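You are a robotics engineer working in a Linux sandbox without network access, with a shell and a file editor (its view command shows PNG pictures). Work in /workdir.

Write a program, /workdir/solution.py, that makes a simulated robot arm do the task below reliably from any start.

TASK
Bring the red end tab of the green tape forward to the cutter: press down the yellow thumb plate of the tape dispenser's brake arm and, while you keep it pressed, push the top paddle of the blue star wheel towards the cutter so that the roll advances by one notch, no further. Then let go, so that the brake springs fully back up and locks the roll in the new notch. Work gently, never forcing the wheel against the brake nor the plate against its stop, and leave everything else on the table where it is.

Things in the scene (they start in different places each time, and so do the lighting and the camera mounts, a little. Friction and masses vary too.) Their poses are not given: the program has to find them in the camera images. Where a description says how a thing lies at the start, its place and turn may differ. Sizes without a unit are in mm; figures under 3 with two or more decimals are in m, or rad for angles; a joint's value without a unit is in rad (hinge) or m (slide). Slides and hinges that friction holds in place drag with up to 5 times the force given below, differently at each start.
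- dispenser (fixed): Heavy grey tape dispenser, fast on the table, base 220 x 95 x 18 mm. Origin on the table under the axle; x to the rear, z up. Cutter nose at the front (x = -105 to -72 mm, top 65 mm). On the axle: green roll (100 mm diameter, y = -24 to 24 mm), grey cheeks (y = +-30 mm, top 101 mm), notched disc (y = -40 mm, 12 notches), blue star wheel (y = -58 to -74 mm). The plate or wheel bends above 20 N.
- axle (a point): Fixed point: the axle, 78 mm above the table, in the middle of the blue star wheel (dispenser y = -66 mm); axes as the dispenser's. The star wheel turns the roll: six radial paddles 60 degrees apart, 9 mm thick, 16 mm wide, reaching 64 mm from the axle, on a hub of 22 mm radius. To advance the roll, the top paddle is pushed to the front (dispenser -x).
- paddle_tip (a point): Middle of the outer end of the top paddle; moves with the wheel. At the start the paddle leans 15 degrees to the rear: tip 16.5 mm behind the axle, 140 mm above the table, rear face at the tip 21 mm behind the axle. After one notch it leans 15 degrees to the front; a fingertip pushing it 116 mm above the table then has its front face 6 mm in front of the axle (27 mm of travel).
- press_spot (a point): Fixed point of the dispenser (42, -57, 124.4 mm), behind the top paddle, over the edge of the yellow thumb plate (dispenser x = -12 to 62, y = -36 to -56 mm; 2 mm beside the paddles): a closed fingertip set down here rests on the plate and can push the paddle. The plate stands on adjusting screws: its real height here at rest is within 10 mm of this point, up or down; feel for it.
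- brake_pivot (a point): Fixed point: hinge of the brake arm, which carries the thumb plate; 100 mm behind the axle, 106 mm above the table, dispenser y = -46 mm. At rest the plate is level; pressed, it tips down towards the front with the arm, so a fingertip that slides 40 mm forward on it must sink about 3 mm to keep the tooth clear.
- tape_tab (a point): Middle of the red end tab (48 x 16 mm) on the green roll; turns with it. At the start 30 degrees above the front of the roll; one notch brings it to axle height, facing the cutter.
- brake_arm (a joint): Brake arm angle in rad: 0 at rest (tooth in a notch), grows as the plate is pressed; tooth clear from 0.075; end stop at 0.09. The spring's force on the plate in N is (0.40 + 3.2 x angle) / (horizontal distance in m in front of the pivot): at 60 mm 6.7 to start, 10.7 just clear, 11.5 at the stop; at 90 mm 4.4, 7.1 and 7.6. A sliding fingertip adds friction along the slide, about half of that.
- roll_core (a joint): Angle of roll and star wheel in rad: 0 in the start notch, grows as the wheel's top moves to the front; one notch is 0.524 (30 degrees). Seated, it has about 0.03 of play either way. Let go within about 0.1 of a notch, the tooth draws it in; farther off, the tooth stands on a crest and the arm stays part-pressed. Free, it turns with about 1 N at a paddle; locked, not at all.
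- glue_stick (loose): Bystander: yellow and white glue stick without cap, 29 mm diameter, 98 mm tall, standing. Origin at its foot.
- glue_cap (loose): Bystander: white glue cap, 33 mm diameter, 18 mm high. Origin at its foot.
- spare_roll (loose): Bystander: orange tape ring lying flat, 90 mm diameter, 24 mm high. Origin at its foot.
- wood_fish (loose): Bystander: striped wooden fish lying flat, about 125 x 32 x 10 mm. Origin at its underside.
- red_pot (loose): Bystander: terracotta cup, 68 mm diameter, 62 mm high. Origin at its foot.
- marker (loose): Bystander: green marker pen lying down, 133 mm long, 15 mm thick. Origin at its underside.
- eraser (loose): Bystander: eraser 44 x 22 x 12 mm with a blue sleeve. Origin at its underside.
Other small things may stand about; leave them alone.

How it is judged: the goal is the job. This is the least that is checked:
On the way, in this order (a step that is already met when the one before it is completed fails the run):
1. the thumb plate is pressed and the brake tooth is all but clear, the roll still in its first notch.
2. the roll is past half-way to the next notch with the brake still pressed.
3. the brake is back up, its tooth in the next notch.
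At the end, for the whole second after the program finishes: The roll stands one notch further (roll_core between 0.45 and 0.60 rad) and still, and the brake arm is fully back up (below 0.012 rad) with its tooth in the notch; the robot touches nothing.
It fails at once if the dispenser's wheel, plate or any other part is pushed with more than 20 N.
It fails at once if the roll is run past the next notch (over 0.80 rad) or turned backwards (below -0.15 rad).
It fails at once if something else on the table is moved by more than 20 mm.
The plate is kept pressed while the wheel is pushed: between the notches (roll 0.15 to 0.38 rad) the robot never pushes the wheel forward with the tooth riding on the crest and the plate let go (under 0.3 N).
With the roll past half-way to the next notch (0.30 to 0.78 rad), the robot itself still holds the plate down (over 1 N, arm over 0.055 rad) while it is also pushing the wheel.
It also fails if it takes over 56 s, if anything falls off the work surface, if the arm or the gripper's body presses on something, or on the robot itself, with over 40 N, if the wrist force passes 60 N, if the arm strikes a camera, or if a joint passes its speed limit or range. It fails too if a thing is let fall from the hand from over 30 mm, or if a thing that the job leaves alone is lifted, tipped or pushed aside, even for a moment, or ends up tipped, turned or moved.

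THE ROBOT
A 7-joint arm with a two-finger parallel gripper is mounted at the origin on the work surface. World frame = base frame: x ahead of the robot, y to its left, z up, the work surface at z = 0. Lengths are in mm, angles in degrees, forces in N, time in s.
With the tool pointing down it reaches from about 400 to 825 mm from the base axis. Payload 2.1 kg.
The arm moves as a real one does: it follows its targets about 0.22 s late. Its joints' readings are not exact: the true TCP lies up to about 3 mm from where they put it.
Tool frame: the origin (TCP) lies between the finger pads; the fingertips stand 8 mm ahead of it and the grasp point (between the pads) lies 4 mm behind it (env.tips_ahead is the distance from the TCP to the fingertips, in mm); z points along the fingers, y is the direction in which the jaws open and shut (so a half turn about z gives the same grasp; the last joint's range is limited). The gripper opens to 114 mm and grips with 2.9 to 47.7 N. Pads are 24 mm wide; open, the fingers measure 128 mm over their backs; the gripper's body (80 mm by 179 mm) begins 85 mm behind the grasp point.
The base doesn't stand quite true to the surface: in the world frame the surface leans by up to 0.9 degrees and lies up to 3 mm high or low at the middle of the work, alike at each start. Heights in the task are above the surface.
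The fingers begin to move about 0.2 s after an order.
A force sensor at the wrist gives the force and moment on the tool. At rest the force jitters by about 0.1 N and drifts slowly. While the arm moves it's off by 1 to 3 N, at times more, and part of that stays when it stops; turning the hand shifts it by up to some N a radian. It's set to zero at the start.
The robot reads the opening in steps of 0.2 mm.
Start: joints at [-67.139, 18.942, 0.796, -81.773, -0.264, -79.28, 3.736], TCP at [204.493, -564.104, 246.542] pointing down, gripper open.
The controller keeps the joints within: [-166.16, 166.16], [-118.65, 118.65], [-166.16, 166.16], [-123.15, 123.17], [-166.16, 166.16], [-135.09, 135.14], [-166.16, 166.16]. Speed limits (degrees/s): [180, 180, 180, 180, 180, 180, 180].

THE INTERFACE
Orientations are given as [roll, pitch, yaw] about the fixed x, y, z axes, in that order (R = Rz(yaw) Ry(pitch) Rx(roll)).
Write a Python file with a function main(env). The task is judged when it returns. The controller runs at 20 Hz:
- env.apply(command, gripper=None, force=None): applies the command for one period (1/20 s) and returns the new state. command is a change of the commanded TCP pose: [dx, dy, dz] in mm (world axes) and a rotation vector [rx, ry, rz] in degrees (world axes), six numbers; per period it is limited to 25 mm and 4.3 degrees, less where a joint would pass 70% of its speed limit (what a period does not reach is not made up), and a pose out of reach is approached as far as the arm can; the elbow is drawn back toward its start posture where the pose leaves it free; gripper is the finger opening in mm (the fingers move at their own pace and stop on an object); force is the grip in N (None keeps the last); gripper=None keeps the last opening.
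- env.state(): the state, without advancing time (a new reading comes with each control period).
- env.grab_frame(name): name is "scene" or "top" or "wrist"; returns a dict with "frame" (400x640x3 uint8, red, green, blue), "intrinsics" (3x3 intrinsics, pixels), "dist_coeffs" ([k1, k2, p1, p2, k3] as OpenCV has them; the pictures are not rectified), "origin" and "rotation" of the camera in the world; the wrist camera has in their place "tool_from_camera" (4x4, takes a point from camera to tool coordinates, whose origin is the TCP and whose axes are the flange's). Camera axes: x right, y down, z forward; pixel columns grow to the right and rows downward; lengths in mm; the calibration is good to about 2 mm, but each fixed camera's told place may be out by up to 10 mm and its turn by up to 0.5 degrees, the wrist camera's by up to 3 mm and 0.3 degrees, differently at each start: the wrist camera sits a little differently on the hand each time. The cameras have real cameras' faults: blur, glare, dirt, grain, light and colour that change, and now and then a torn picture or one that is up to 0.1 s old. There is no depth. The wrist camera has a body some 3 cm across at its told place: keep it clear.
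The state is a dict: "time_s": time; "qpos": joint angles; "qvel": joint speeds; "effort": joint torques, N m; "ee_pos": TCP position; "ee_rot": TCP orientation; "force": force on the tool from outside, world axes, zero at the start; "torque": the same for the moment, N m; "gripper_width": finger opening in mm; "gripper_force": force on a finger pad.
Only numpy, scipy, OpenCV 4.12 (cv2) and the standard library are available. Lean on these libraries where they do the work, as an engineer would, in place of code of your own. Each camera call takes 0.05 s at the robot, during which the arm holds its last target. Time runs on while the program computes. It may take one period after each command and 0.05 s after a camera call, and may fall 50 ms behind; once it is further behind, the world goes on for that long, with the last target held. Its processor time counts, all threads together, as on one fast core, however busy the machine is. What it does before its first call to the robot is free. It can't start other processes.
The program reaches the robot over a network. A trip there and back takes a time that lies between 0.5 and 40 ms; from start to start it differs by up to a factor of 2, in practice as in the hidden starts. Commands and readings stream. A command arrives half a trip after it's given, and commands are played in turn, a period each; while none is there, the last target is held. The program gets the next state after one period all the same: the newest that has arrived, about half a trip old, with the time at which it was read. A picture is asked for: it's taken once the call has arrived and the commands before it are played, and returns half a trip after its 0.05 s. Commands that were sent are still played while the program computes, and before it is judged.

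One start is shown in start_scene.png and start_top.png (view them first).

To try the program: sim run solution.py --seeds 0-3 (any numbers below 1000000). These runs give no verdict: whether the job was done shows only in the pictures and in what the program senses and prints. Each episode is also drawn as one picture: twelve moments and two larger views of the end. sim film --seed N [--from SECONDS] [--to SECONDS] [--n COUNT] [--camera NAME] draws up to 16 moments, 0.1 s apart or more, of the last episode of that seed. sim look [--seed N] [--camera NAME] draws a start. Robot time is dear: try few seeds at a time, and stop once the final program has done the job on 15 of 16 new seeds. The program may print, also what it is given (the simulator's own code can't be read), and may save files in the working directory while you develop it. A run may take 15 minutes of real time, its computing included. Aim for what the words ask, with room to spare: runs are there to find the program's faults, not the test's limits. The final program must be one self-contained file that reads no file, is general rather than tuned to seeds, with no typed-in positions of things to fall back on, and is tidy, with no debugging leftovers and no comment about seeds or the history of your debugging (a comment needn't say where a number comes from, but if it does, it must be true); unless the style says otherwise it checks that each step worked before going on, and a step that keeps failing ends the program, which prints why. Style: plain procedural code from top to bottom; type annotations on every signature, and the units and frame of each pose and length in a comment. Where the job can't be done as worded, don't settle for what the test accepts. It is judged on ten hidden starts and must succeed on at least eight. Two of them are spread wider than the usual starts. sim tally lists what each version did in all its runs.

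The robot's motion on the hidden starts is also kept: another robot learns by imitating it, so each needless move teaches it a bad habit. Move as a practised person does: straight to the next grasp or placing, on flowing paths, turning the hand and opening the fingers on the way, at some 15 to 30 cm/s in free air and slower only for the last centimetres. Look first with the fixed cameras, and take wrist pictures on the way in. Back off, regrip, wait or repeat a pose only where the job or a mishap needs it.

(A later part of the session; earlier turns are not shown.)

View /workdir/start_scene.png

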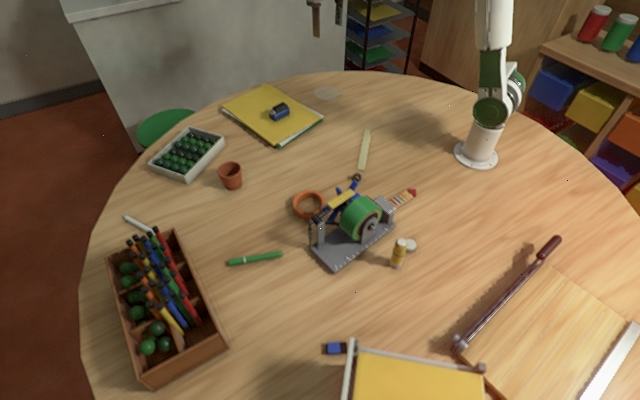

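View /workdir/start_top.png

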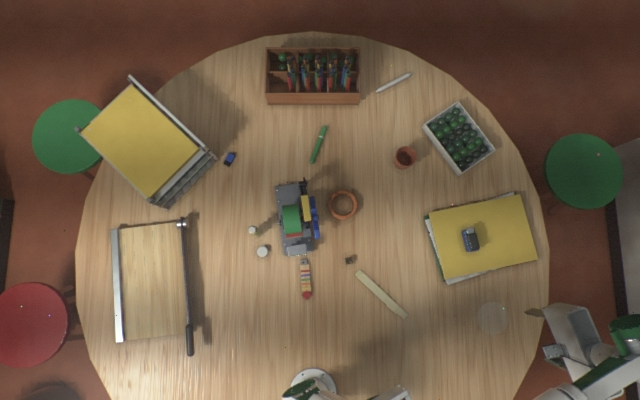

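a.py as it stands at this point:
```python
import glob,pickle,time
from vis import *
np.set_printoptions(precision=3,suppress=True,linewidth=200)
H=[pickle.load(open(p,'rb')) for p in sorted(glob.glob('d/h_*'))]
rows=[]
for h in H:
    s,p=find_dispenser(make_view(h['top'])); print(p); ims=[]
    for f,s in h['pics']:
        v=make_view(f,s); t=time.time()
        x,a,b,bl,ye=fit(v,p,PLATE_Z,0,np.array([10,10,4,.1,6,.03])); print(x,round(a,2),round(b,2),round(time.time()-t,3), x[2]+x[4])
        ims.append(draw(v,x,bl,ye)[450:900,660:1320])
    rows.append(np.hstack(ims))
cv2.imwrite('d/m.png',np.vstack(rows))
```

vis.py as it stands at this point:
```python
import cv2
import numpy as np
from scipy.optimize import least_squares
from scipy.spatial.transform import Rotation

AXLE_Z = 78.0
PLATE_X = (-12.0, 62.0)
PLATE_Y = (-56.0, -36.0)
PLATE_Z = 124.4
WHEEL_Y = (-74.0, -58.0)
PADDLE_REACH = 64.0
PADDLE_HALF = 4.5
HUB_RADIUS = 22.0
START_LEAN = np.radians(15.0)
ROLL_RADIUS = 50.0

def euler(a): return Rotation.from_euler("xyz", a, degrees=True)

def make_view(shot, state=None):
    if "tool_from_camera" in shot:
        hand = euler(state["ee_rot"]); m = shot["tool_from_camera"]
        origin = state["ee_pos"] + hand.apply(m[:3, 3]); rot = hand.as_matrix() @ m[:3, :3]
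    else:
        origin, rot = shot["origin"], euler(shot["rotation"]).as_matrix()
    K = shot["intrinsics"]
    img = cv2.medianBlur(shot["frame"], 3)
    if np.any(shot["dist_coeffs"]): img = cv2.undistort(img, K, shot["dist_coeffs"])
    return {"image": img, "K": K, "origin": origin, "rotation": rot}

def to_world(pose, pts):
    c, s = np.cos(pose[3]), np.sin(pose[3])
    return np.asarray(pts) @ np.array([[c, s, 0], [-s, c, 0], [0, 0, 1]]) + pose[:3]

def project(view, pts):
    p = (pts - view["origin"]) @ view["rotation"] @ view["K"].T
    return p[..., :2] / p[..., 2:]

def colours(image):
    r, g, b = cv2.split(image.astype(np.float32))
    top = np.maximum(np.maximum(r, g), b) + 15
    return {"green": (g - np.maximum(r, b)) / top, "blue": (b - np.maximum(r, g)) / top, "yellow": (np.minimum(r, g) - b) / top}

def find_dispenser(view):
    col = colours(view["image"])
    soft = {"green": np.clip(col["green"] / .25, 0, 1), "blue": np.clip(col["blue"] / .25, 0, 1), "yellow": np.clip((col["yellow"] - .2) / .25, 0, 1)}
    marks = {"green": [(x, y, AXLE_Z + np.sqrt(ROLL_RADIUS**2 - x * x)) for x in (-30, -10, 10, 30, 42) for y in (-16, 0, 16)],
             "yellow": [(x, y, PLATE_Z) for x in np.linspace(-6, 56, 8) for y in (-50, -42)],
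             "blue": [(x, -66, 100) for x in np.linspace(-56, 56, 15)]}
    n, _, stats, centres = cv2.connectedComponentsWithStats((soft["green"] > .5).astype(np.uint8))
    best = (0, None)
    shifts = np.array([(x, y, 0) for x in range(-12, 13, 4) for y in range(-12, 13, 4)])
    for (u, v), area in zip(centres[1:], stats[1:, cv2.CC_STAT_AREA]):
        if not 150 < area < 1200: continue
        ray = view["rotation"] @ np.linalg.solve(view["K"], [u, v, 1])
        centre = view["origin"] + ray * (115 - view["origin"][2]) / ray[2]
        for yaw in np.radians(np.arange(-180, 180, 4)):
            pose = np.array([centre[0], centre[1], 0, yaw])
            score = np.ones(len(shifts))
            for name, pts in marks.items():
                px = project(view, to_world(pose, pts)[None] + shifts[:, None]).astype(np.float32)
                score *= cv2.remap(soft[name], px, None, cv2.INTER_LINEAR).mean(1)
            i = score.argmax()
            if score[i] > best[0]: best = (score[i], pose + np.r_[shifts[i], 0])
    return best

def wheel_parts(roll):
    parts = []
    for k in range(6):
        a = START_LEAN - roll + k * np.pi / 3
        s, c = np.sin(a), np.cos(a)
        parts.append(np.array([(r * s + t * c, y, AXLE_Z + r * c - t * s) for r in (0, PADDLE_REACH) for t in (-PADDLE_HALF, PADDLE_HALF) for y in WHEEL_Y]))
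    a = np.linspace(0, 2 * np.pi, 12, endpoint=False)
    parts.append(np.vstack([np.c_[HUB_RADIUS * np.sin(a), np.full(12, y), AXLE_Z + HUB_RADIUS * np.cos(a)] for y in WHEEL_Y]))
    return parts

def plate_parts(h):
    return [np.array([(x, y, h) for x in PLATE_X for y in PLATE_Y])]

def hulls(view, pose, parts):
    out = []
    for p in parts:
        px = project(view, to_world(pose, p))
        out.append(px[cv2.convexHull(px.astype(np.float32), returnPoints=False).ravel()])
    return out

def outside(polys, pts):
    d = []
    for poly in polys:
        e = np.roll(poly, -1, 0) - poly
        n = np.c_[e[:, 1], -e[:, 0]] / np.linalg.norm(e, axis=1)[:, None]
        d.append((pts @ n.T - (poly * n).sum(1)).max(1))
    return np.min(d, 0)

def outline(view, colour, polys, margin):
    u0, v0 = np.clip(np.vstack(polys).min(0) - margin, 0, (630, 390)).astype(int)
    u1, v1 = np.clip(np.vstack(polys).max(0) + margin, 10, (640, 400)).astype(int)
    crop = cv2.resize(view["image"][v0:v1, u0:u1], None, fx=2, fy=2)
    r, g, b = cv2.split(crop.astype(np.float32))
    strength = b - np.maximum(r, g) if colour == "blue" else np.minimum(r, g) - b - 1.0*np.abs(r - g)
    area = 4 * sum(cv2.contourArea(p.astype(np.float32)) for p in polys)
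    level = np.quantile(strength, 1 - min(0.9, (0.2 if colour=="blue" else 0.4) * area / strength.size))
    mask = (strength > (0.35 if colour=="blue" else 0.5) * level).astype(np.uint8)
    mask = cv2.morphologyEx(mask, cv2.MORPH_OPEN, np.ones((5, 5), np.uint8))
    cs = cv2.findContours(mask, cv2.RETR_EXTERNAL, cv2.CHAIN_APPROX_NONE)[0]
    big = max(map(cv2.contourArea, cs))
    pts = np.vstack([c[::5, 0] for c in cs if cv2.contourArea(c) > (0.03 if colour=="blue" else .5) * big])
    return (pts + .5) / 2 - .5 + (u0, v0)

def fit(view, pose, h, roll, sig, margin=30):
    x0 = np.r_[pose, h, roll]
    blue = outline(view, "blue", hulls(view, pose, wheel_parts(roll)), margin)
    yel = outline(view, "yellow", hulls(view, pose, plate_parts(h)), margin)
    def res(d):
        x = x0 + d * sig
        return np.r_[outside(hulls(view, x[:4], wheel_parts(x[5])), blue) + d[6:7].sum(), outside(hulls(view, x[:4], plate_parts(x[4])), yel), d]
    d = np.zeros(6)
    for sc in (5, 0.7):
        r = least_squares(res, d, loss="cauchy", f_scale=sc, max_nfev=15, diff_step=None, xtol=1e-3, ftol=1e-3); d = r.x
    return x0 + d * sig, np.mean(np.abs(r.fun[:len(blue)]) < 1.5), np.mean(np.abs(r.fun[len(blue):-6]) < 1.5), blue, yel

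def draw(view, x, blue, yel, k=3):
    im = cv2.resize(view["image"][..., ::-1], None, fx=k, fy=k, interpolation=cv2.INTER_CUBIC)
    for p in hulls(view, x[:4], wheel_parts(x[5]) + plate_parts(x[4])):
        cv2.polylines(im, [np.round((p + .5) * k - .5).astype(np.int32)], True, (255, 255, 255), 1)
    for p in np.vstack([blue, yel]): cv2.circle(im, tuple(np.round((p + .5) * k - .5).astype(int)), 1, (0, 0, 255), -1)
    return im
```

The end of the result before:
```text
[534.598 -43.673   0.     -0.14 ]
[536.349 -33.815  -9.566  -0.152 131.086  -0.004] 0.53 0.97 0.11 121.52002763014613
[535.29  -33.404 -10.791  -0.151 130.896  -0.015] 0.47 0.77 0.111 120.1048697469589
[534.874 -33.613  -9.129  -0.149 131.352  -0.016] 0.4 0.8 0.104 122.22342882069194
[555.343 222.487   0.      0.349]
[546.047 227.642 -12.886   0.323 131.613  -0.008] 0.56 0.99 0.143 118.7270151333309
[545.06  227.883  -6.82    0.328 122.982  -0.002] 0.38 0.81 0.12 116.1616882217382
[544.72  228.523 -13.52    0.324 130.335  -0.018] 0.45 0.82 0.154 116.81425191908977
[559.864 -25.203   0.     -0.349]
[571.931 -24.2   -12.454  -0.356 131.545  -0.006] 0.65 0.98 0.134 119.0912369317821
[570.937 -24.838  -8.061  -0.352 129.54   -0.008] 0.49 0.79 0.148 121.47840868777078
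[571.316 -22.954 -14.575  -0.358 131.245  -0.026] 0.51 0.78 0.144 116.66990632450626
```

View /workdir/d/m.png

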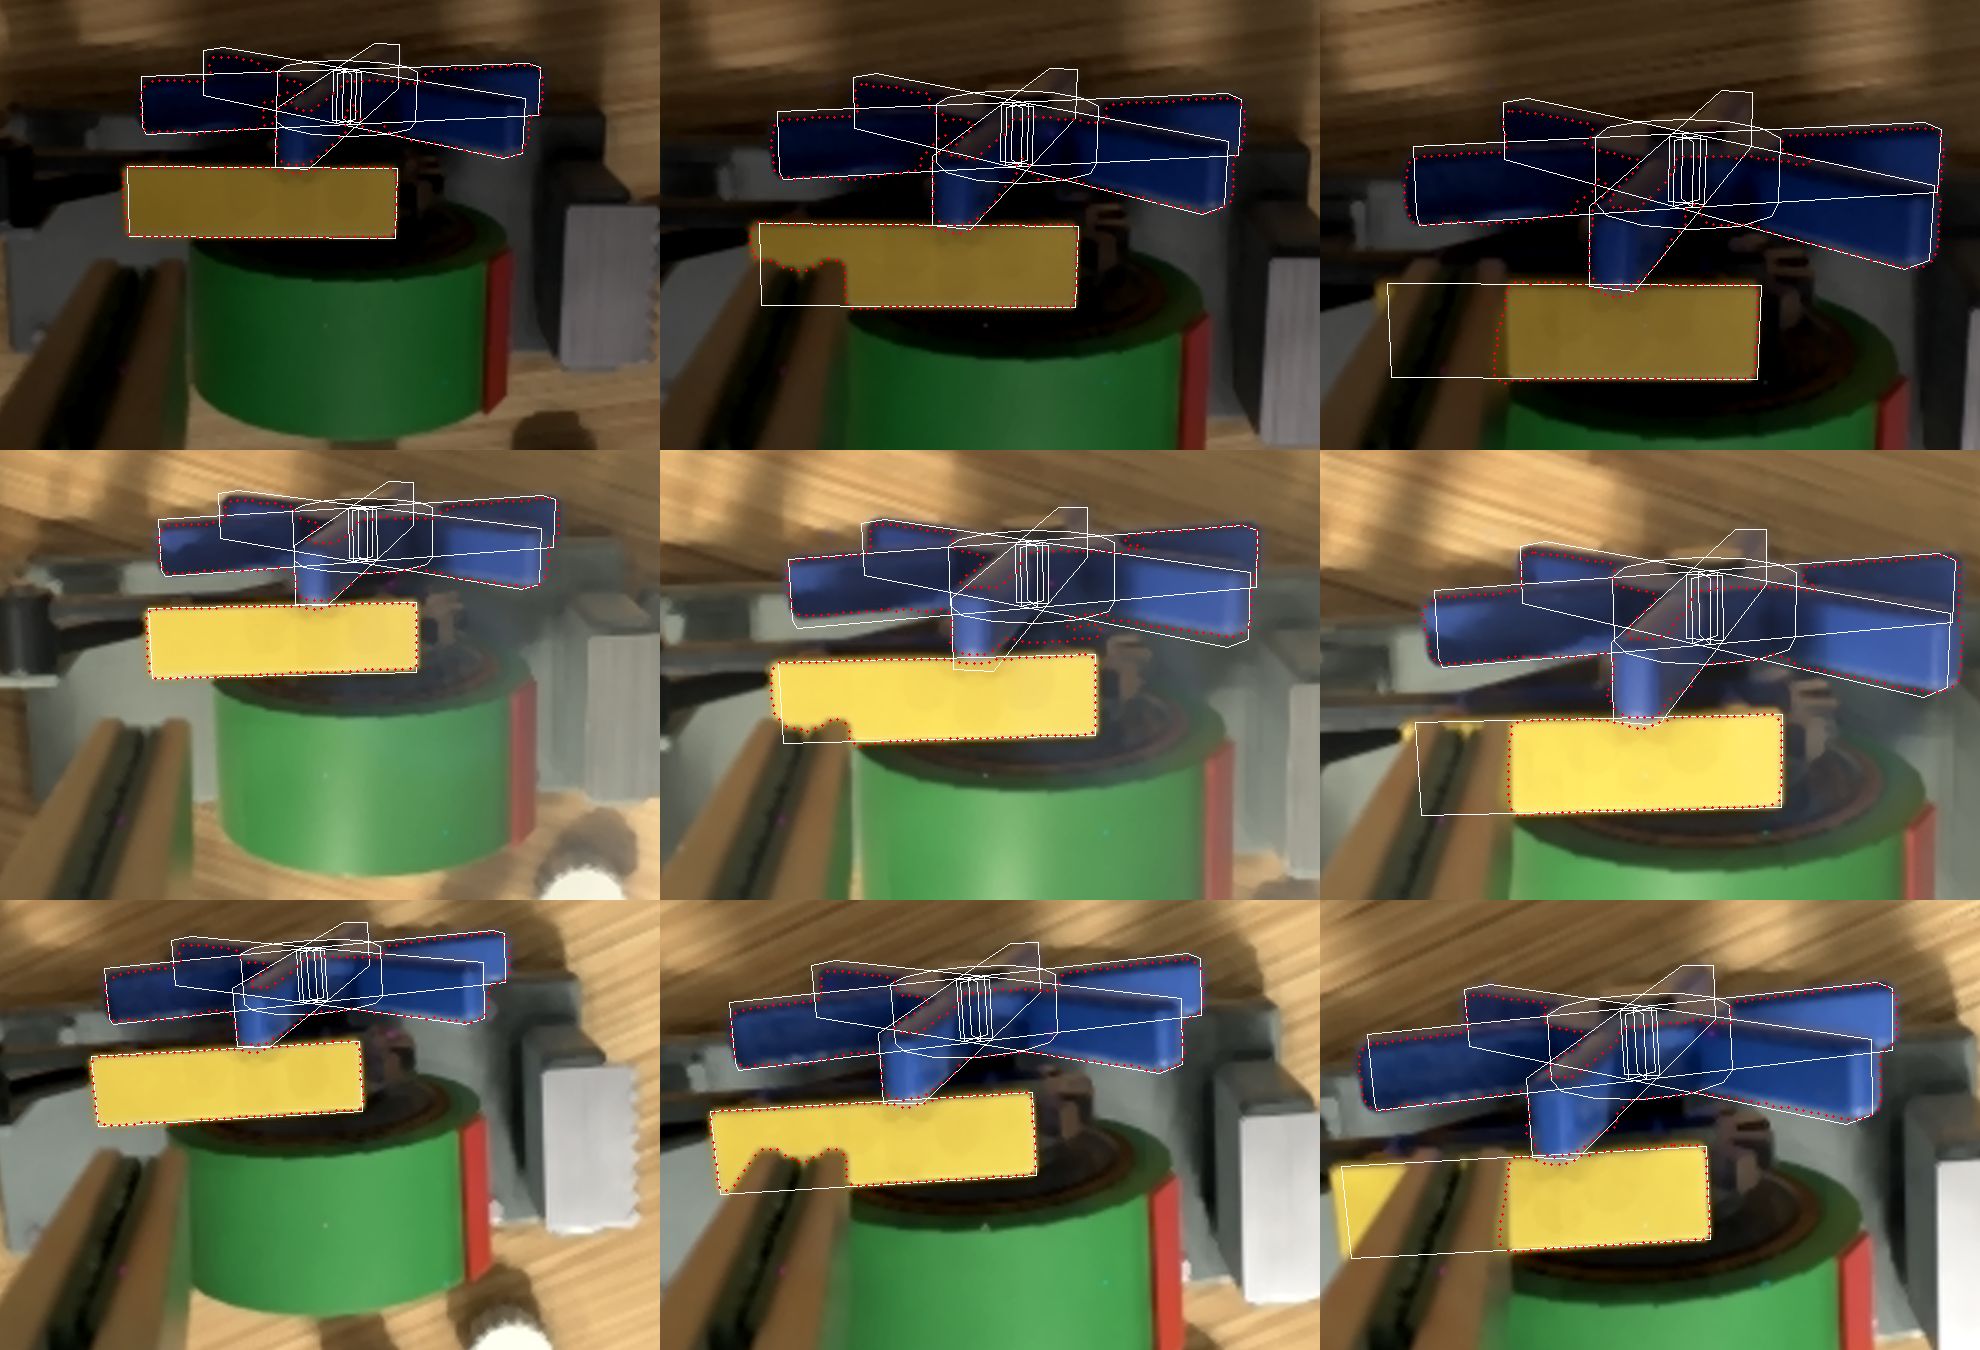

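```bash
cd /workdir; python3 - <<'E'
s=open('vis.py').read()
s=s.replace("for r in (0, PADDLE_REACH) for t in (-PADDLE_HALF, PADDLE_HALF) for y in WHEEL_Y]))","for r, w in ((0, 4.5), (62.5, 4.5), (64, 3)) for t in (-w, w) for y in WHEEL_Y]))")
s=s.replace("""    return (pts + .5)""","""    if colour == "blue":
        sm = cv2.GaussianBlur(mask.astype(np.float32), (0, 0), 2.5)
        gx, gy = (cv2.Sobel(sm, -1, *o)[pts[:, 1], pts[:, 0]] for o in ((1, 0), (0, 1)))
        pts = pts[gy < 0.5 * np.abs(gx)]
    return (pts + .5)""")
open('vis.py','w').write(s)
E
python3 a.py
```

View /workdir/d/m.png

```text
[534.598 -43.673   0.     -0.14 ]
[536.081 -35.089  -5.042  -0.15  130.832  -0.011] 0.76 0.98 0.117 125.79000121625995
[535.293 -35.477  -3.71   -0.147 129.668  -0.014] 0.74 0.78 0.119 125.95840402680315
[535.286 -36.029  -1.625  -0.149 129.481  -0.008] 0.71 0.77 0.127 127.8557975225566
[555.343 222.487   0.      0.349]
[546.385 226.614  -9.102   0.325 131.631  -0.012] 0.88 0.99 0.126 122.52862272110549
[546.462 226.044  -6.459   0.323 130.017  -0.012] 0.62 0.86 0.188 123.55778885948159
[546.029 225.865  -5.163   0.325 129.363  -0.017] 0.71 0.77 0.161 124.19989592538938
[559.864 -25.203   0.     -0.349]
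[571.002 -24.956  -8.518  -0.353 131.07   -0.019] 0.92 0.98 0.101 122.55267641285681
[570.444 -25.252  -6.516  -0.349 129.582  -0.018] 0.87 0.78 0.101 123.0656496540348
[570.31  -25.934  -4.386  -0.354 129.113  -0.013] 0.84 0.75 0.125 124.72642469939936
```

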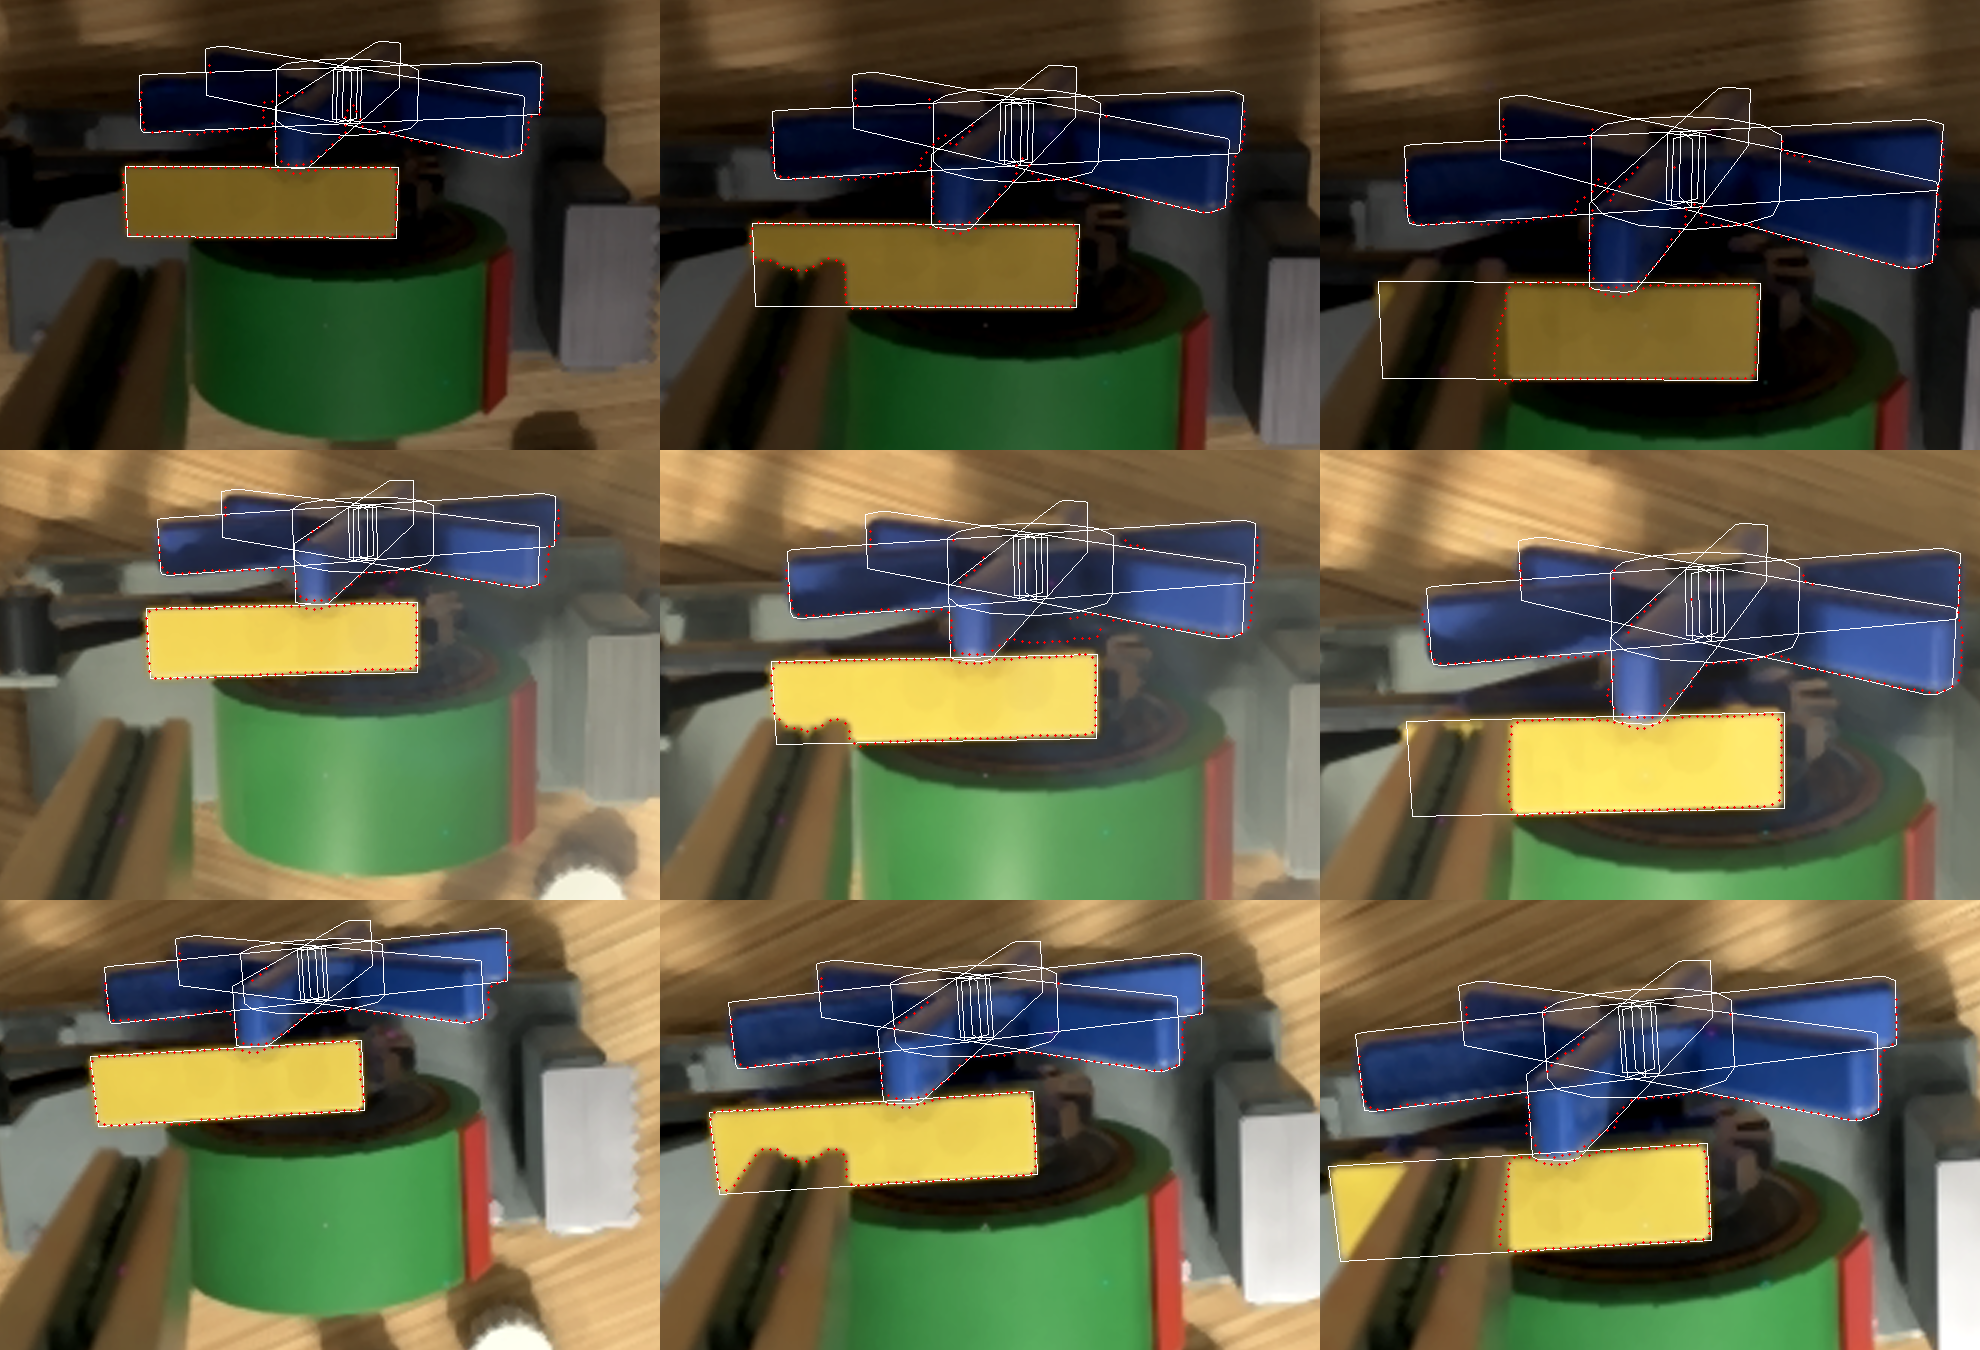

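```bash
cd /workdir; cat vis.py > probe.py; cat >> probe.py <<'E'
import pickle,time
Rot=Rotation; R=euler
def main(env):
    top=env.grab_frame('top')
    sc,pose=find_dispenser(make_view(top))
    s=env.state(); log=[]; pics=[]
    p=np.array([204.493, -564.104, 246.542]); r=R([180,0,-70])
    def step(d,rv=np.zeros(3)):
        nonlocal p
        p=p+d; s=env.apply(np.r_[d,rv],gripper=0,force=45); log.append((p.copy(),s)); return s
    def go(q,rq,T):
        nonlocal r
        n=int(T*20); rv=(rq*r.inv()).as_rotvec(degrees=True); u0=0; d=q-p
        for i in range(1,n+1):
            t=i/n;u=t**3*(10-15*t+6*t*t); step(d*(u-u0),rv*(u-u0)); u0=u
        r=rq
    def pic():
        f=env.grab_frame('wrist'); pics.append((f,env.state())); return make_view(*pics[-1])
    go(to_world(pose,[38,-57,245]),R([180,0,np.degrees(pose[3])-90]),3.); go(p,r,.4)
    x,a,b,_,_=fit(pic(),pose,PLATE_Z,0,np.array([10,10,4,.1,6,.03])); print(x,a,b); pose=x[:4]
    go(to_world(pose,[38,-57,x[4]+8+10]),R([180,0,np.degrees(pose[3])-90]),1.2); go(p,r,.4)
    n0=len(log); f0=np.mean([s['force'] for _,s in log[-5:]],0)
    for i in range(200):
        s=step(np.array([0,0,-.15]))
        if s['force'][2]-f0[2]>14: break
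    go(p,r,.5); pic()
    for i in range(60): step(np.array([0,0,.15]))
    go(p+[0,0,20],r,.5)
    pickle.dump(dict(top=top,pics=pics,log=log,x=x,n0=n0,f0=f0),open('d/p_%d.pkl'%time.time_ns(),'wb'))
E
sim run probe.py --seeds 5-6; python3 -c "import matplotlib" ; cat > a.py <<'E'
import glob,pickle,time
from vis import *
np.set_printoptions(precision=2,suppress=True,linewidth=200)
for p in sorted(glob.glob('d/p_*')):
    h=pickle.load(open(p,'rb')); x=h['x']; D=Rotation.from_euler('z',-x[3]); print(x)
    for c,s in h['log'][h['n0']::2]:
        print(round(s['time_s'],2),round(c[2]-8,2),D.apply(s['ee_pos']-[x[0],x[1],8]),D.apply(s['force']-h['f0']),D.apply(s['torque']))
E
python3 a.py
```

```text
seed 5: ran (15.31 s, 0.18 s of it while the program computed)
  peaks (forces smoothed over 0.04 s; joint_speed as a share of its limit): {'wrist_N': 16.66, 'joint_speed': 0.42}
  printed:
    [ 4.77191669e+02  1.51883390e+02 -1.16722337e+01 -1.13523882e-01
      1.23100162e+02 -3.91067380e-02] 0.36082474226804123 0.925531914893617
seed 6: ran (16.92 s, 0.11 s of it while the program computed)
  peaks (forces smoothed over 0.04 s; joint_speed as a share of its limit): {'wrist_N': 16.55, 'joint_speed': 0.39}
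  printed:
    [ 5.27220067e+02  4.37334082e+01 -5.63003385e+00 -2.70370690e-01
      1.36930294e+02 -1.51194159e-02] 0.6867469879518072 1.0
seed 5 drawn, picture: /workdir/pics/film_7_5.png
seed 6 drawn, picture: /workdir/pics/film_7_6.png
2 run
[477.19 151.88 -11.67  -0.11 123.1   -0.04]
5.38 121.28 [ 37.41 -57.17 121.22] [ 0.05  0.22 -0.21] [ 0.03 -0.09 -0.02]
5.48 120.98 [ 36.83 -57.42 120.63] [ 0.04 -0.29 -0.39] [ 0.02 -0.08 -0.02]
5.58 120.68 [ 36.3  -57.61 120.03] [ 0.2   0.01 -0.44] [ 0.01 -0.07 -0.02]
5.68 120.38 [ 36.7  -57.49 120.05] [ 0.12 -0.26 -0.12] [ 0.01 -0.08 -0.02]
5.78 120.08 [ 37.21 -57.29 120.17] [ 0.12 -0.26  0.07] [ 0.01 -0.08 -0.02]
5.88 119.78 [ 37.54 -57.16 120.14] [ 0.03 -0.16 -0.02] [ 0.02 -0.08 -0.01]
5.98 119.48 [ 37.74 -57.08 119.99] [-0.1  -0.09 -0.02] [ 0.02 -0.07 -0.03]
6.08 119.18 [ 37.85 -57.05 119.77] [ 0.11 -0.01 -0.15] [ 0.02 -0.08 -0.02]
6.18 118.88 [ 37.91 -57.02 119.52] [ 0.08 -0.19 -0.12] [ 0.03 -0.08 -0.02]
6.28 118.58 [ 37.95 -57.01 119.25] [-0.1   0.   -0.12] [ 0.02 -0.07 -0.02]
6.38 118.28 [ 37.97 -57.   118.97] [ 0.04 -0.13 -0.18] [ 0.02 -0.07 -0.02]
6.48 117.98 [ 37.98 -56.99 118.68] [-0.    0.02 -0.06] [ 0.03 -0.08 -0.02]
6.58 117.68 [ 37.99 -56.99 118.39] [-0.04  0.07  0.06] [ 0.03 -0.08 -0.02]
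6.68 117.38 [ 37.99 -57.   118.09] [ 0.04  0.03 -0.09] [ 0.02 -0.08 -0.02]
6.78 117.08 [ 37.99 -56.99 117.79] [ 0.01 -0.05 -0.07] [ 0.02 -0.09 -0.02]
6.88 116.78 [ 38.   -56.99 117.49] [-0.01 -0.03 -0.07] [ 0.02 -0.08 -0.02]
6.98 116.48 [ 38.02 -57.   117.42] [-0.4  -0.31  1.02] [ 0.02  0.02 -0.02]
7.08 116.18 [ 38.08 -56.97 117.37] [-0.83 -0.21  2.2 ] [0.02 0.11 0.  ]
7.18 115.88 [ 38.08 -56.98 117.29] [-1.59 -0.27  3.87] [-0.    0.22 -0.01]
7.28 115.58 [ 38.07 -57.01 117.2 ] [-2.05 -0.78  5.41] [-0.02  0.36 -0.  ]
7.38 115.28 [ 38.03 -57.01 116.94] [-2.09 -0.62  5.74] [-0.03  0.39 -0.  ]
7.48 114.98 [ 38.02 -57.   116.72] [-2.24 -0.45  6.18] [-0.02  0.41 -0.  ]
7.58 114.68 [ 37.98 -57.01 116.49] [-2.47 -0.6   6.37] [-0.02  0.44  0.01]
7.68 114.38 [ 37.96 -56.99 116.27] [-2.83 -0.56  6.52] [-0.02  0.48  0.01]
7.78 114.08 [ 37.93 -57.   116.04] [-2.63 -0.73  6.89] [-0.02  0.5   0.01]
7.88 113.78 [ 37.91 -56.99 115.83] [-2.73 -0.49  7.31] [-0.03  0.53  0.  ]
7.98 113.48 [ 37.89 -56.99 115.6 ] [-3.22 -0.55  7.45] [-0.03  0.54  0.01]
8.08 113.18 [ 37.88 -56.99 115.38] [-3.2  -0.71  7.8 ] [-0.02  0.57  0.01]
8.18 112.88 [ 37.85 -56.98 115.15] [-3.37 -0.77  8.1 ] [-0.02  0.59  0.01]
8.28 112.58 [ 37.83 -56.98 114.91] [-3.63 -0.52  8.33] [-0.02  0.62  0.01]
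8.38 112.28 [ 37.81 -56.99 114.67] [-3.56 -0.36  8.47] [-0.04  0.63  0.01]
8.48 111.98 [ 37.78 -56.98 114.42] [-3.72 -0.56  8.85] [-0.03  0.65  0.  ]
8.58 111.68 [ 37.75 -56.99 114.17] [-3.54 -0.38  9.12] [-0.02  0.66  0.01]
8.68 111.38 [ 37.72 -56.99 113.92] [-3.61 -0.5   9.14] [-0.03  0.7   0.01]
8.78 111.08 [ 37.7  -56.98 113.67] [-3.93 -0.49  9.68] [-0.03  0.71  0.02]
8.88 110.78 [ 37.67 -56.98 113.42] [-4.1  -0.52 10.01] [-0.03  0.74  0.01]
8.98 110.48 [ 37.65 -56.99 113.18] [-4.18 -0.68 10.  ] [-0.03  0.75  0.01]
9.08 110.18 [ 37.62 -56.98 112.92] [-4.47 -0.6  10.3 ] [-0.03  0.78  0.01]
9.18 109.88 [ 37.6  -56.97 112.68] [-4.35 -0.58 10.53] [-0.03  0.8   0.01]
9.28 109.58 [ 37.58 -56.98 112.43] [-4.47 -0.6  10.73] [-0.03  0.82  0.01]
9.38 109.28 [ 37.56 -56.99 112.18] [-4.69 -0.47 11.14] [-0.03  0.83  0.02]
9.48 108.98 [ 37.54 -56.98 111.93] [-4.8  -0.74 11.32] [-0.03  0.85  0.01]
9.58 108.68 [ 37.53 -56.98 111.69] [-5.02 -0.73 11.49] [-0.03  0.88  0.01]
9.68 108.38 [ 37.52 -56.98 111.52] [-4.91 -0.78 12.3 ] [-0.03  0.91  0.02]
9.78 108.08 [ 37.54 -56.99 111.47] [-5.18 -0.81 13.2 ] [-0.04  0.99  0.03]
9.88 107.78 [ 37.54 -56.99 111.43] [-5.73 -0.6  14.22] [-0.04  1.05  0.02]
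9.98 107.78 [ 37.55 -56.99 111.39] [-5.92 -0.84 15.02] [-0.05  1.13  0.02]
10.08 107.78 [ 37.55 -56.99 111.36] [-6.15 -1.   15.52] [-0.06  1.17  0.03]
10.18 107.78 [ 37.56 -56.99 111.36] [-6.02 -0.79 15.77] [-0.06  1.19  0.02]
10.28 107.78 [ 37.56 -56.98 111.36] [-6.18 -1.05 15.82] [-0.06  1.21  0.02]
10.38 107.78 [ 37.56 -56.99 111.35] [-6.25 -0.82 15.92] [-0.06  1.21  0.02]
10.57 108.08 [ 37.56 -56.99 111.35] [-6.36 -0.91 15.77] [-0.06  1.21  0.03]
10.68 108.38 [ 37.56 -56.99 111.37] [-6.32 -1.01 15.55] [-0.06  1.2   0.03]
10.78 108.68 [ 37.56 -56.99 111.39] [-6.2  -1.03 14.98] [-0.07  1.19  0.02]
10.88 108.98 [ 37.56 -56.99 111.42] [-6.19 -0.82 14.31] [-0.07  1.18  0.02]
10.97 109.28 [ 37.56 -56.98 111.45] [-6.01 -0.73 13.64] [-0.08  1.16  0.02]
11.07 109.58 [ 37.55 -56.99 111.49] [-5.78 -0.83 13.  ] [-0.08  1.11  0.02]
11.18 109.88 [ 37.54 -56.98 111.54] [-5.54 -0.84 11.98] [-0.07  1.04  0.01]
11.28 110.18 [ 37.53 -56.98 111.62] [-4.78 -0.72 11.46] [-0.07  0.98  0.01]
11.38 110.48 [ 37.55 -56.98 111.83] [-5.09 -0.68 11.14] [-0.07  0.98  0.02]
11.47 110.78 [ 37.57 -56.98 112.02] [-5.27 -0.66 11.11] [-0.06  0.95  0.02]
11.57 111.08 [ 37.58 -56.99 112.22] [-4.81 -0.75 10.85] [-0.06  0.93  0.02]
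11.68 111.38 [ 37.6  -56.98 112.41] [-4.82 -0.76 10.88] [-0.06  0.92  0.02]
11.78 111.68 [ 37.61 -56.98 112.61] [-4.82 -0.7  10.5 ] [-0.05  0.9   0.02]
11.88 111.98 [ 37.63 -56.99 112.8 ] [-4.63 -0.94 10.41] [-0.07  0.89  0.01]
11.97 112.28 [ 37.65 -56.98 112.99] [-4.56 -0.54 10.34] [-0.05  0.87  0.02]
12.07 112.58 [ 37.67 -56.98 113.18] [-4.57 -0.48  9.96] [-0.05  0.85  0.01]
12.18 112.88 [ 37.68 -56.99 113.35] [-4.35 -0.73  9.88] [-0.06  0.83  0.01]
12.28 113.18 [ 37.71 -56.98 113.55] [-4.3  -0.68  9.78] [-0.05  0.81  0.01]
12.38 113.48 [ 37.72 -56.99 113.72] [-4.39 -0.69  9.49] [-0.05  0.79  0.01]
12.47 113.78 [ 37.75 -56.99 113.91] [-4.23 -0.57  9.4 ] [-0.05  0.77  0.01]
12.57 114.08 [ 37.76 -56.99 114.08] [-4.43 -0.64  9.13] [-0.05  0.76  0.01]
12.68 114.38 [ 37.78 -56.99 114.25] [-4.04 -0.63  9.05] [-0.05  0.74  0.  ]
12.78 114.68 [ 37.8  -56.99 114.44] [-3.96 -0.74  9.09] [-0.04  0.72  0.01]
12.88 114.98 [ 37.82 -56.99 114.61] [-3.98 -0.49  8.68] [-0.04  0.7  -0.  ]
12.97 115.28 [ 37.84 -56.99 114.78] [-3.75 -0.62  8.53] [-0.03  0.68  0.01]
13.07 115.58 [ 37.85 -56.98 114.95] [-3.65 -0.48  8.59] [-0.04  0.66  0.01]
13.18 115.88 [ 37.88 -57.   115.12] [-3.61 -0.8   8.06] [-0.04  0.63  0.  ]
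13.28 116.18 [ 37.89 -57.   115.28] [-3.37 -0.69  7.97] [-0.06  0.62  0.  ]
13.38 116.48 [ 37.92 -56.99 115.46] [-3.37 -0.5   7.72] [-0.04  0.59  0.  ]
13.47 116.78 [ 37.94 -56.99 115.62] [-3.13 -0.59  7.77] [-0.04  0.58  0.  ]
13.57 117.94 [ 37.96 -57.   115.77] [-3.19 -0.71  7.25] [-0.03  0.56  0.  ]
13.68 123.13 [ 37.99 -56.99 115.99] [-2.88 -0.65  6.92] [-0.03  0.52 -0.01]
13.78 130.43 [ 38.19 -56.97 117.3 ] [-1.68 -0.52  4.52] [-0.03  0.32  0.  ]
13.88 135.62 [ 39.67 -56.26 119.8 ] [ 0.22 -0.31 -0.51] [ 0.03 -0.13 -0.02]
13.97 136.78 [ 37.77 -56.81 125.99] [-0.06  0.09 -0.08] [ 0.03 -0.07 -0.01]
[527.22  43.73  -5.63  -0.27 136.93  -0.02]
5.33 141.15 [ 37.65 -57.16 141.24] [-0.35  0.1   0.07] [ 0.03 -0.04 -0.  ]
5.43 140.85 [ 37.26 -57.26 140.78] [-0.11  0.19  0.2 ] [ 0.04 -0.03  0.01]
5.53 140.55 [ 36.92 -57.34 140.33] [-0.18  0.23  0.5 ] [ 0.02 -0.03 -0.  ]
5.63 140.25 [ 36.65 -57.42 139.85] [0.27 0.32 0.39] [ 0.03 -0.04 -0.01]
5.73 139.95 [ 36.73 -57.39 139.62] [-0.01  0.08  0.33] [ 0.03 -0.04 -0.  ]
5.83 139.65 [ 37.21 -57.25 139.73] [-0.1  -0.01  0.27] [ 0.03 -0.04 -0.  ]
5.93 139.35 [ 37.54 -57.13 139.71] [0.17 0.12 0.37] [ 0.03 -0.05 -0.01]
6.03 139.05 [ 37.74 -57.08 139.57] [-0.11  0.4   0.22] [ 0.03 -0.04 -0.01]
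6.13 138.75 [ 37.85 -57.04 139.37] [-0.    0.25  0.36] [ 0.03 -0.04 -0.01]
6.23 138.45 [ 37.91 -57.02 139.12] [0.05 0.33 0.32] [ 0.03 -0.05 -0.01]
6.33 138.15 [ 37.96 -57.01 138.85] [0.02 0.27 0.2 ] [ 0.04 -0.05 -0.01]
6.43 137.85 [ 37.97 -57.   138.56] [-0.05  0.21  0.27] [ 0.03 -0.04 -0.01]
6.53 137.55 [ 37.99 -56.98 138.29] [-0.09  0.07  0.16] [ 0.03 -0.04 -0.  ]
6.63 137.25 [ 37.99 -57.   137.98] [ 0.16  0.08 -0.03] [ 0.02 -0.04 -0.  ]
6.73 136.95 [ 37.99 -56.99 137.69] [0.07 0.18 0.07] [ 0.03 -0.05 -0.01]
6.83 136.65 [ 38.   -57.   137.39] [ 0.16  0.31 -0.07] [ 0.02 -0.04 -0.01]
6.93 136.35 [ 38.   -56.99 137.09] [0.11 0.21 0.38] [ 0.03 -0.05 -0.  ]
7.03 136.05 [ 38.   -57.   136.79] [-0.03  0.25  0.01] [ 0.03 -0.05 -0.01]
7.13 135.75 [ 37.99 -56.99 136.49] [-0.03  0.16  0.14] [ 0.03 -0.04 -0.  ]
7.23 135.45 [ 38.   -57.   136.19] [0.   0.05 0.24] [ 0.03 -0.04 -0.  ]
7.33 135.15 [ 38.   -56.99 135.88] [0.12 0.31 0.39] [ 0.03 -0.04 -0.01]
7.43 134.85 [ 38.   -57.   135.59] [0.14 0.34 0.31] [ 0.03 -0.04 -0.  ]
7.53 134.55 [ 38.   -57.   135.29] [0.19 0.02 0.21] [ 0.02 -0.04 -0.  ]
7.63 134.25 [ 38.   -56.99 134.99] [0.16 0.18 0.4 ] [ 0.03 -0.05 -0.01]
7.73 133.95 [ 38.   -56.99 134.69] [0.18 0.18 0.55] [ 0.03 -0.05 -0.  ]
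7.83 133.65 [ 38.   -57.   134.39] [0.19 0.31 0.29] [ 0.03 -0.04 -0.01]
7.93 133.35 [ 38.01 -56.99 134.09] [0.2  0.06 0.41] [ 0.03 -0.04 -0.01]
8.03 133.05 [ 38.01 -56.99 133.8 ] [0.08 0.11 0.15] [ 0.03 -0.05 -0.  ]
8.13 132.75 [ 38.03 -56.99 133.52] [0.   0.06 0.37] [ 0.03 -0.04 -0.  ]
8.23 132.45 [ 38.05 -56.98 133.24] [0.12 0.   0.31] [ 0.02 -0.05 -0.01]
8.33 132.15 [ 38.08 -56.97 132.96] [-0.13  0.07  0.35] [ 0.03 -0.04 -0.  ]
8.43 131.85 [ 38.12 -56.95 132.69] [0.06 0.28 0.32] [ 0.04 -0.04 -0.01]
8.53 131.55 [ 38.13 -56.97 132.58] [-0.31  0.18  1.64] [ 0.04  0.01 -0.01]
8.63 131.25 [ 38.13 -56.97 132.52] [-0.48  0.06  2.92] [ 0.05  0.08 -0.01]
8.73 130.95 [ 38.16 -56.97 132.47] [-0.84  0.18  4.4 ] [ 0.05  0.18 -0.  ]
8.83 130.65 [ 38.18 -56.96 132.39] [-1.52  0.14  6.02] [ 0.04  0.31 -0.  ]
8.93 130.35 [ 38.14 -56.98 132.24] [-1.72  0.12  6.44] [0.05 0.39 0.  ]
9.03 130.05 [ 38.07 -56.96 132.05] [-2.13  0.08  6.8 ] [ 0.04  0.43 -0.01]
9.13 129.75 [ 38.   -56.97 131.85] [-2.26 -0.05  6.89] [0.03 0.49 0.01]
9.23 129.45 [ 37.93 -56.97 131.66] [-2.5  -0.19  7.32] [0.03 0.54 0.01]
9.33 129.15 [ 37.88 -56.97 131.49] [-2.68 -0.18  7.67] [0.01 0.58 0.01]
9.43 128.85 [ 37.82 -56.97 131.31] [-3.11 -0.3   8.09] [0.01 0.63 0.01]
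9.53 128.55 [ 37.76 -56.98 131.14] [-3.27 -0.42  8.77] [0.01 0.69 0.02]
9.63 128.25 [ 37.71 -56.98 130.97] [-3.48 -0.29  8.71] [0.   0.74 0.02]
9.73 127.95 [ 37.66 -56.99 130.8 ] [-4.08 -0.36  9.04] [-0.01  0.81  0.02]
9.83 127.65 [ 37.61 -56.99 130.62] [-4.04 -0.42  9.46] [-0.    0.85  0.02]
9.93 127.35 [ 37.56 -56.98 130.45] [-4.49 -0.42  9.85] [-0.01  0.91  0.02]
10.03 127.05 [ 37.51 -56.99 130.29] [-4.48 -0.26 10.04] [-0.01  0.96  0.01]
10.13 126.75 [ 37.45 -56.98 130.11] [-5.14 -0.23 10.45] [-0.02  1.03  0.02]
10.23 126.45 [ 37.39 -56.99 129.93] [-5.18 -0.36 10.75] [-0.03  1.09  0.02]
10.33 126.15 [ 37.34 -56.99 129.76] [-5.58 -0.46 11.  ] [-0.04  1.16  0.03]
10.43 125.85 [ 37.29 -56.99 129.58] [-5.98 -0.7  11.27] [-0.05  1.22  0.03]
10.53 125.55 [ 37.22 -56.99 129.4 ] [-6.14 -0.42 11.58] [-0.06  1.28  0.02]
10.63 125.25 [ 37.17 -56.99 129.23] [-6.61 -0.66 11.82] [-0.06  1.36  0.03]
10.73 124.95 [ 37.11 -56.98 129.06] [-6.88 -0.83 12.  ] [-0.07  1.42  0.03]
10.83 124.65 [ 37.05 -56.99 128.88] [-7.2  -0.86 12.44] [-0.09  1.49  0.03]
10.93 124.35 [ 36.99 -57.   128.7 ] [-7.6  -0.91 12.57] [-0.09  1.55  0.04]
11.03 124.05 [ 36.94 -56.99 128.52] [-8.09 -0.85 12.9 ] [-0.1   1.61  0.04]
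11.13 123.75 [ 36.89 -57.   128.36] [-8.25 -1.07 13.19] [-0.11  1.68  0.04]
11.23 123.45 [ 36.84 -56.99 128.18] [-8.4  -0.84 13.37] [-0.11  1.76  0.04]
11.33 123.15 [ 36.75 -56.99 127.94] [-8.54 -0.89 13.43] [-0.12  1.79  0.04]
11.43 122.85 [ 36.65 -56.99 127.66] [-8.62 -1.02 13.82] [-0.11  1.83  0.04]
11.53 122.7 [ 36.56 -56.99 127.4 ] [-8.77 -1.04 13.98] [-0.11  1.86  0.04]
11.63 122.7 [ 36.48 -57.   127.15] [-9.06 -1.16 14.14] [-0.13  1.89  0.05]
11.73 122.7 [ 36.43 -57.   127.01] [-9.06 -0.83 14.25] [-0.11  1.9   0.03]
11.83 122.7 [ 36.41 -57.   126.94] [-9.13 -1.05 14.46] [-0.12  1.91  0.04]
11.93 122.7 [ 36.4 -57.  126.9] [-9.1  -1.14 14.52] [-0.11  1.91  0.04]
12.12 122.85 [ 36.37 -57.   126.84] [-9.16 -0.95 14.63] [-0.11  1.9   0.04]
12.22 123.15 [ 36.36 -57.01 126.83] [-9.03 -0.95 14.53] [-0.11  1.89  0.04]
12.32 123.45 [ 36.37 -57.   126.84] [-8.91 -1.04 14.38] [-0.11  1.88  0.04]
12.43 123.75 [ 36.36 -57.   126.85] [-8.94 -0.92 14.47] [-0.1   1.85  0.05]
12.53 124.05 [ 36.36 -57.   126.86] [-8.89 -0.87 14.39] [-0.1   1.84  0.04]
12.62 124.35 [ 36.37 -57.   126.87] [-8.63 -0.91 14.35] [-0.1   1.83  0.04]
12.72 124.65 [ 36.36 -57.01 126.88] [-8.67 -0.88 14.32] [-0.09  1.8   0.04]
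12.82 124.95 [ 36.36 -57.01 126.9 ] [-8.15 -0.78 14.32] [-0.07  1.72  0.04]
12.93 125.25 [ 36.35 -57.01 126.93] [-8.02 -0.96 13.97] [-0.06  1.64  0.04]
13.03 125.55 [ 36.35 -57.   126.94] [-7.45 -0.72 13.82] [-0.04  1.56  0.03]
13.12 125.85 [ 36.34 -57.   126.97] [-7.17 -0.65 13.73] [-0.03  1.47  0.04]
13.22 126.15 [ 36.33 -57.   126.97] [-6.74 -0.78 13.45] [-0.01  1.39  0.03]
13.32 126.45 [ 36.38 -57.01 127.13] [-6.43 -0.68 13.23] [-0.01  1.35  0.03]
13.43 126.75 [ 36.43 -57.01 127.3 ] [-6.29 -0.62 13.04] [-0.01  1.33  0.03]
13.53 127.05 [ 36.49 -57.   127.47] [-6.26 -0.59 12.76] [-0.01  1.3   0.03]
13.62 127.35 [ 36.55 -57.   127.64] [-6.12 -0.6  12.68] [-0.01  1.26  0.03]
13.72 127.65 [ 36.61 -57.   127.81] [-5.86 -0.53 12.6 ] [-0.01  1.23  0.03]
13.82 127.95 [ 36.66 -56.99 127.97] [-5.74 -0.58 12.35] [-0.01  1.2   0.03]
13.93 128.25 [ 36.72 -57.   128.14] [-5.77 -0.81 12.06] [-0.    1.18  0.03]
14.03 128.55 [ 36.78 -57.   128.3 ] [-5.46 -0.55 11.75] [-0.    1.15  0.03]
14.12 128.85 [ 36.83 -56.99 128.46] [-5.36 -0.4  11.82] [0.   1.12 0.03]
14.22 129.15 [ 36.9  -56.99 128.63] [-5.21 -0.45 11.54] [0.01 1.08 0.03]
14.32 129.45 [ 36.95 -57.   128.79] [-5.26 -0.2  11.44] [0.   1.05 0.02]
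14.43 129.75 [ 37.01 -56.99 128.95] [-5.22 -0.37 11.38] [0.01 1.03 0.01]
14.53 130.05 [ 37.08 -56.99 129.13] [-4.95 -0.29 11.22] [0.01 0.99 0.02]
14.62 130.35 [ 37.19 -56.99 129.44] [-4.86 -0.32 10.7 ] [0.01 0.94 0.02]
14.72 130.65 [ 37.28 -56.98 129.69] [-4.5  -0.26 10.75] [0.01 0.91 0.01]
14.82 130.95 [ 37.38 -56.99 129.93] [-4.42 -0.46 10.26] [0.01 0.87 0.02]
14.93 131.25 [ 37.46 -56.99 130.17] [-4.04 -0.27 10.02] [0.02 0.82 0.02]
15.03 131.55 [ 37.55 -56.97 130.4 ] [-3.99 -0.29  9.88] [0.02 0.78 0.01]
15.12 131.87 [ 37.63 -56.97 130.63] [-3.55  0.08  9.49] [0.02 0.74 0.02]
15.22 134.96 [ 37.71 -56.98 130.84] [-3.25  0.02  9.06] [0.03 0.7  0.01]
15.32 141.7 [ 37.89 -56.97 131.37] [-2.73 -0.2   7.83] [ 0.02  0.55 -0.  ]
15.43 148.44 [ 38.89 -56.71 132.69] [ 0.44  0.4  -0.05] [ 0.03 -0.06 -0.01]
15.53 151.53 [ 38.9  -56.69 136.66] [ 0.19 -0.17  0.09] [ 0.02 -0.05 -0.  ]
Traceback (most recent call last):
  File "<string>", line 1, in <module>
    import matplotlib
ModuleNotFoundError: No module named 'matplotlib'
```

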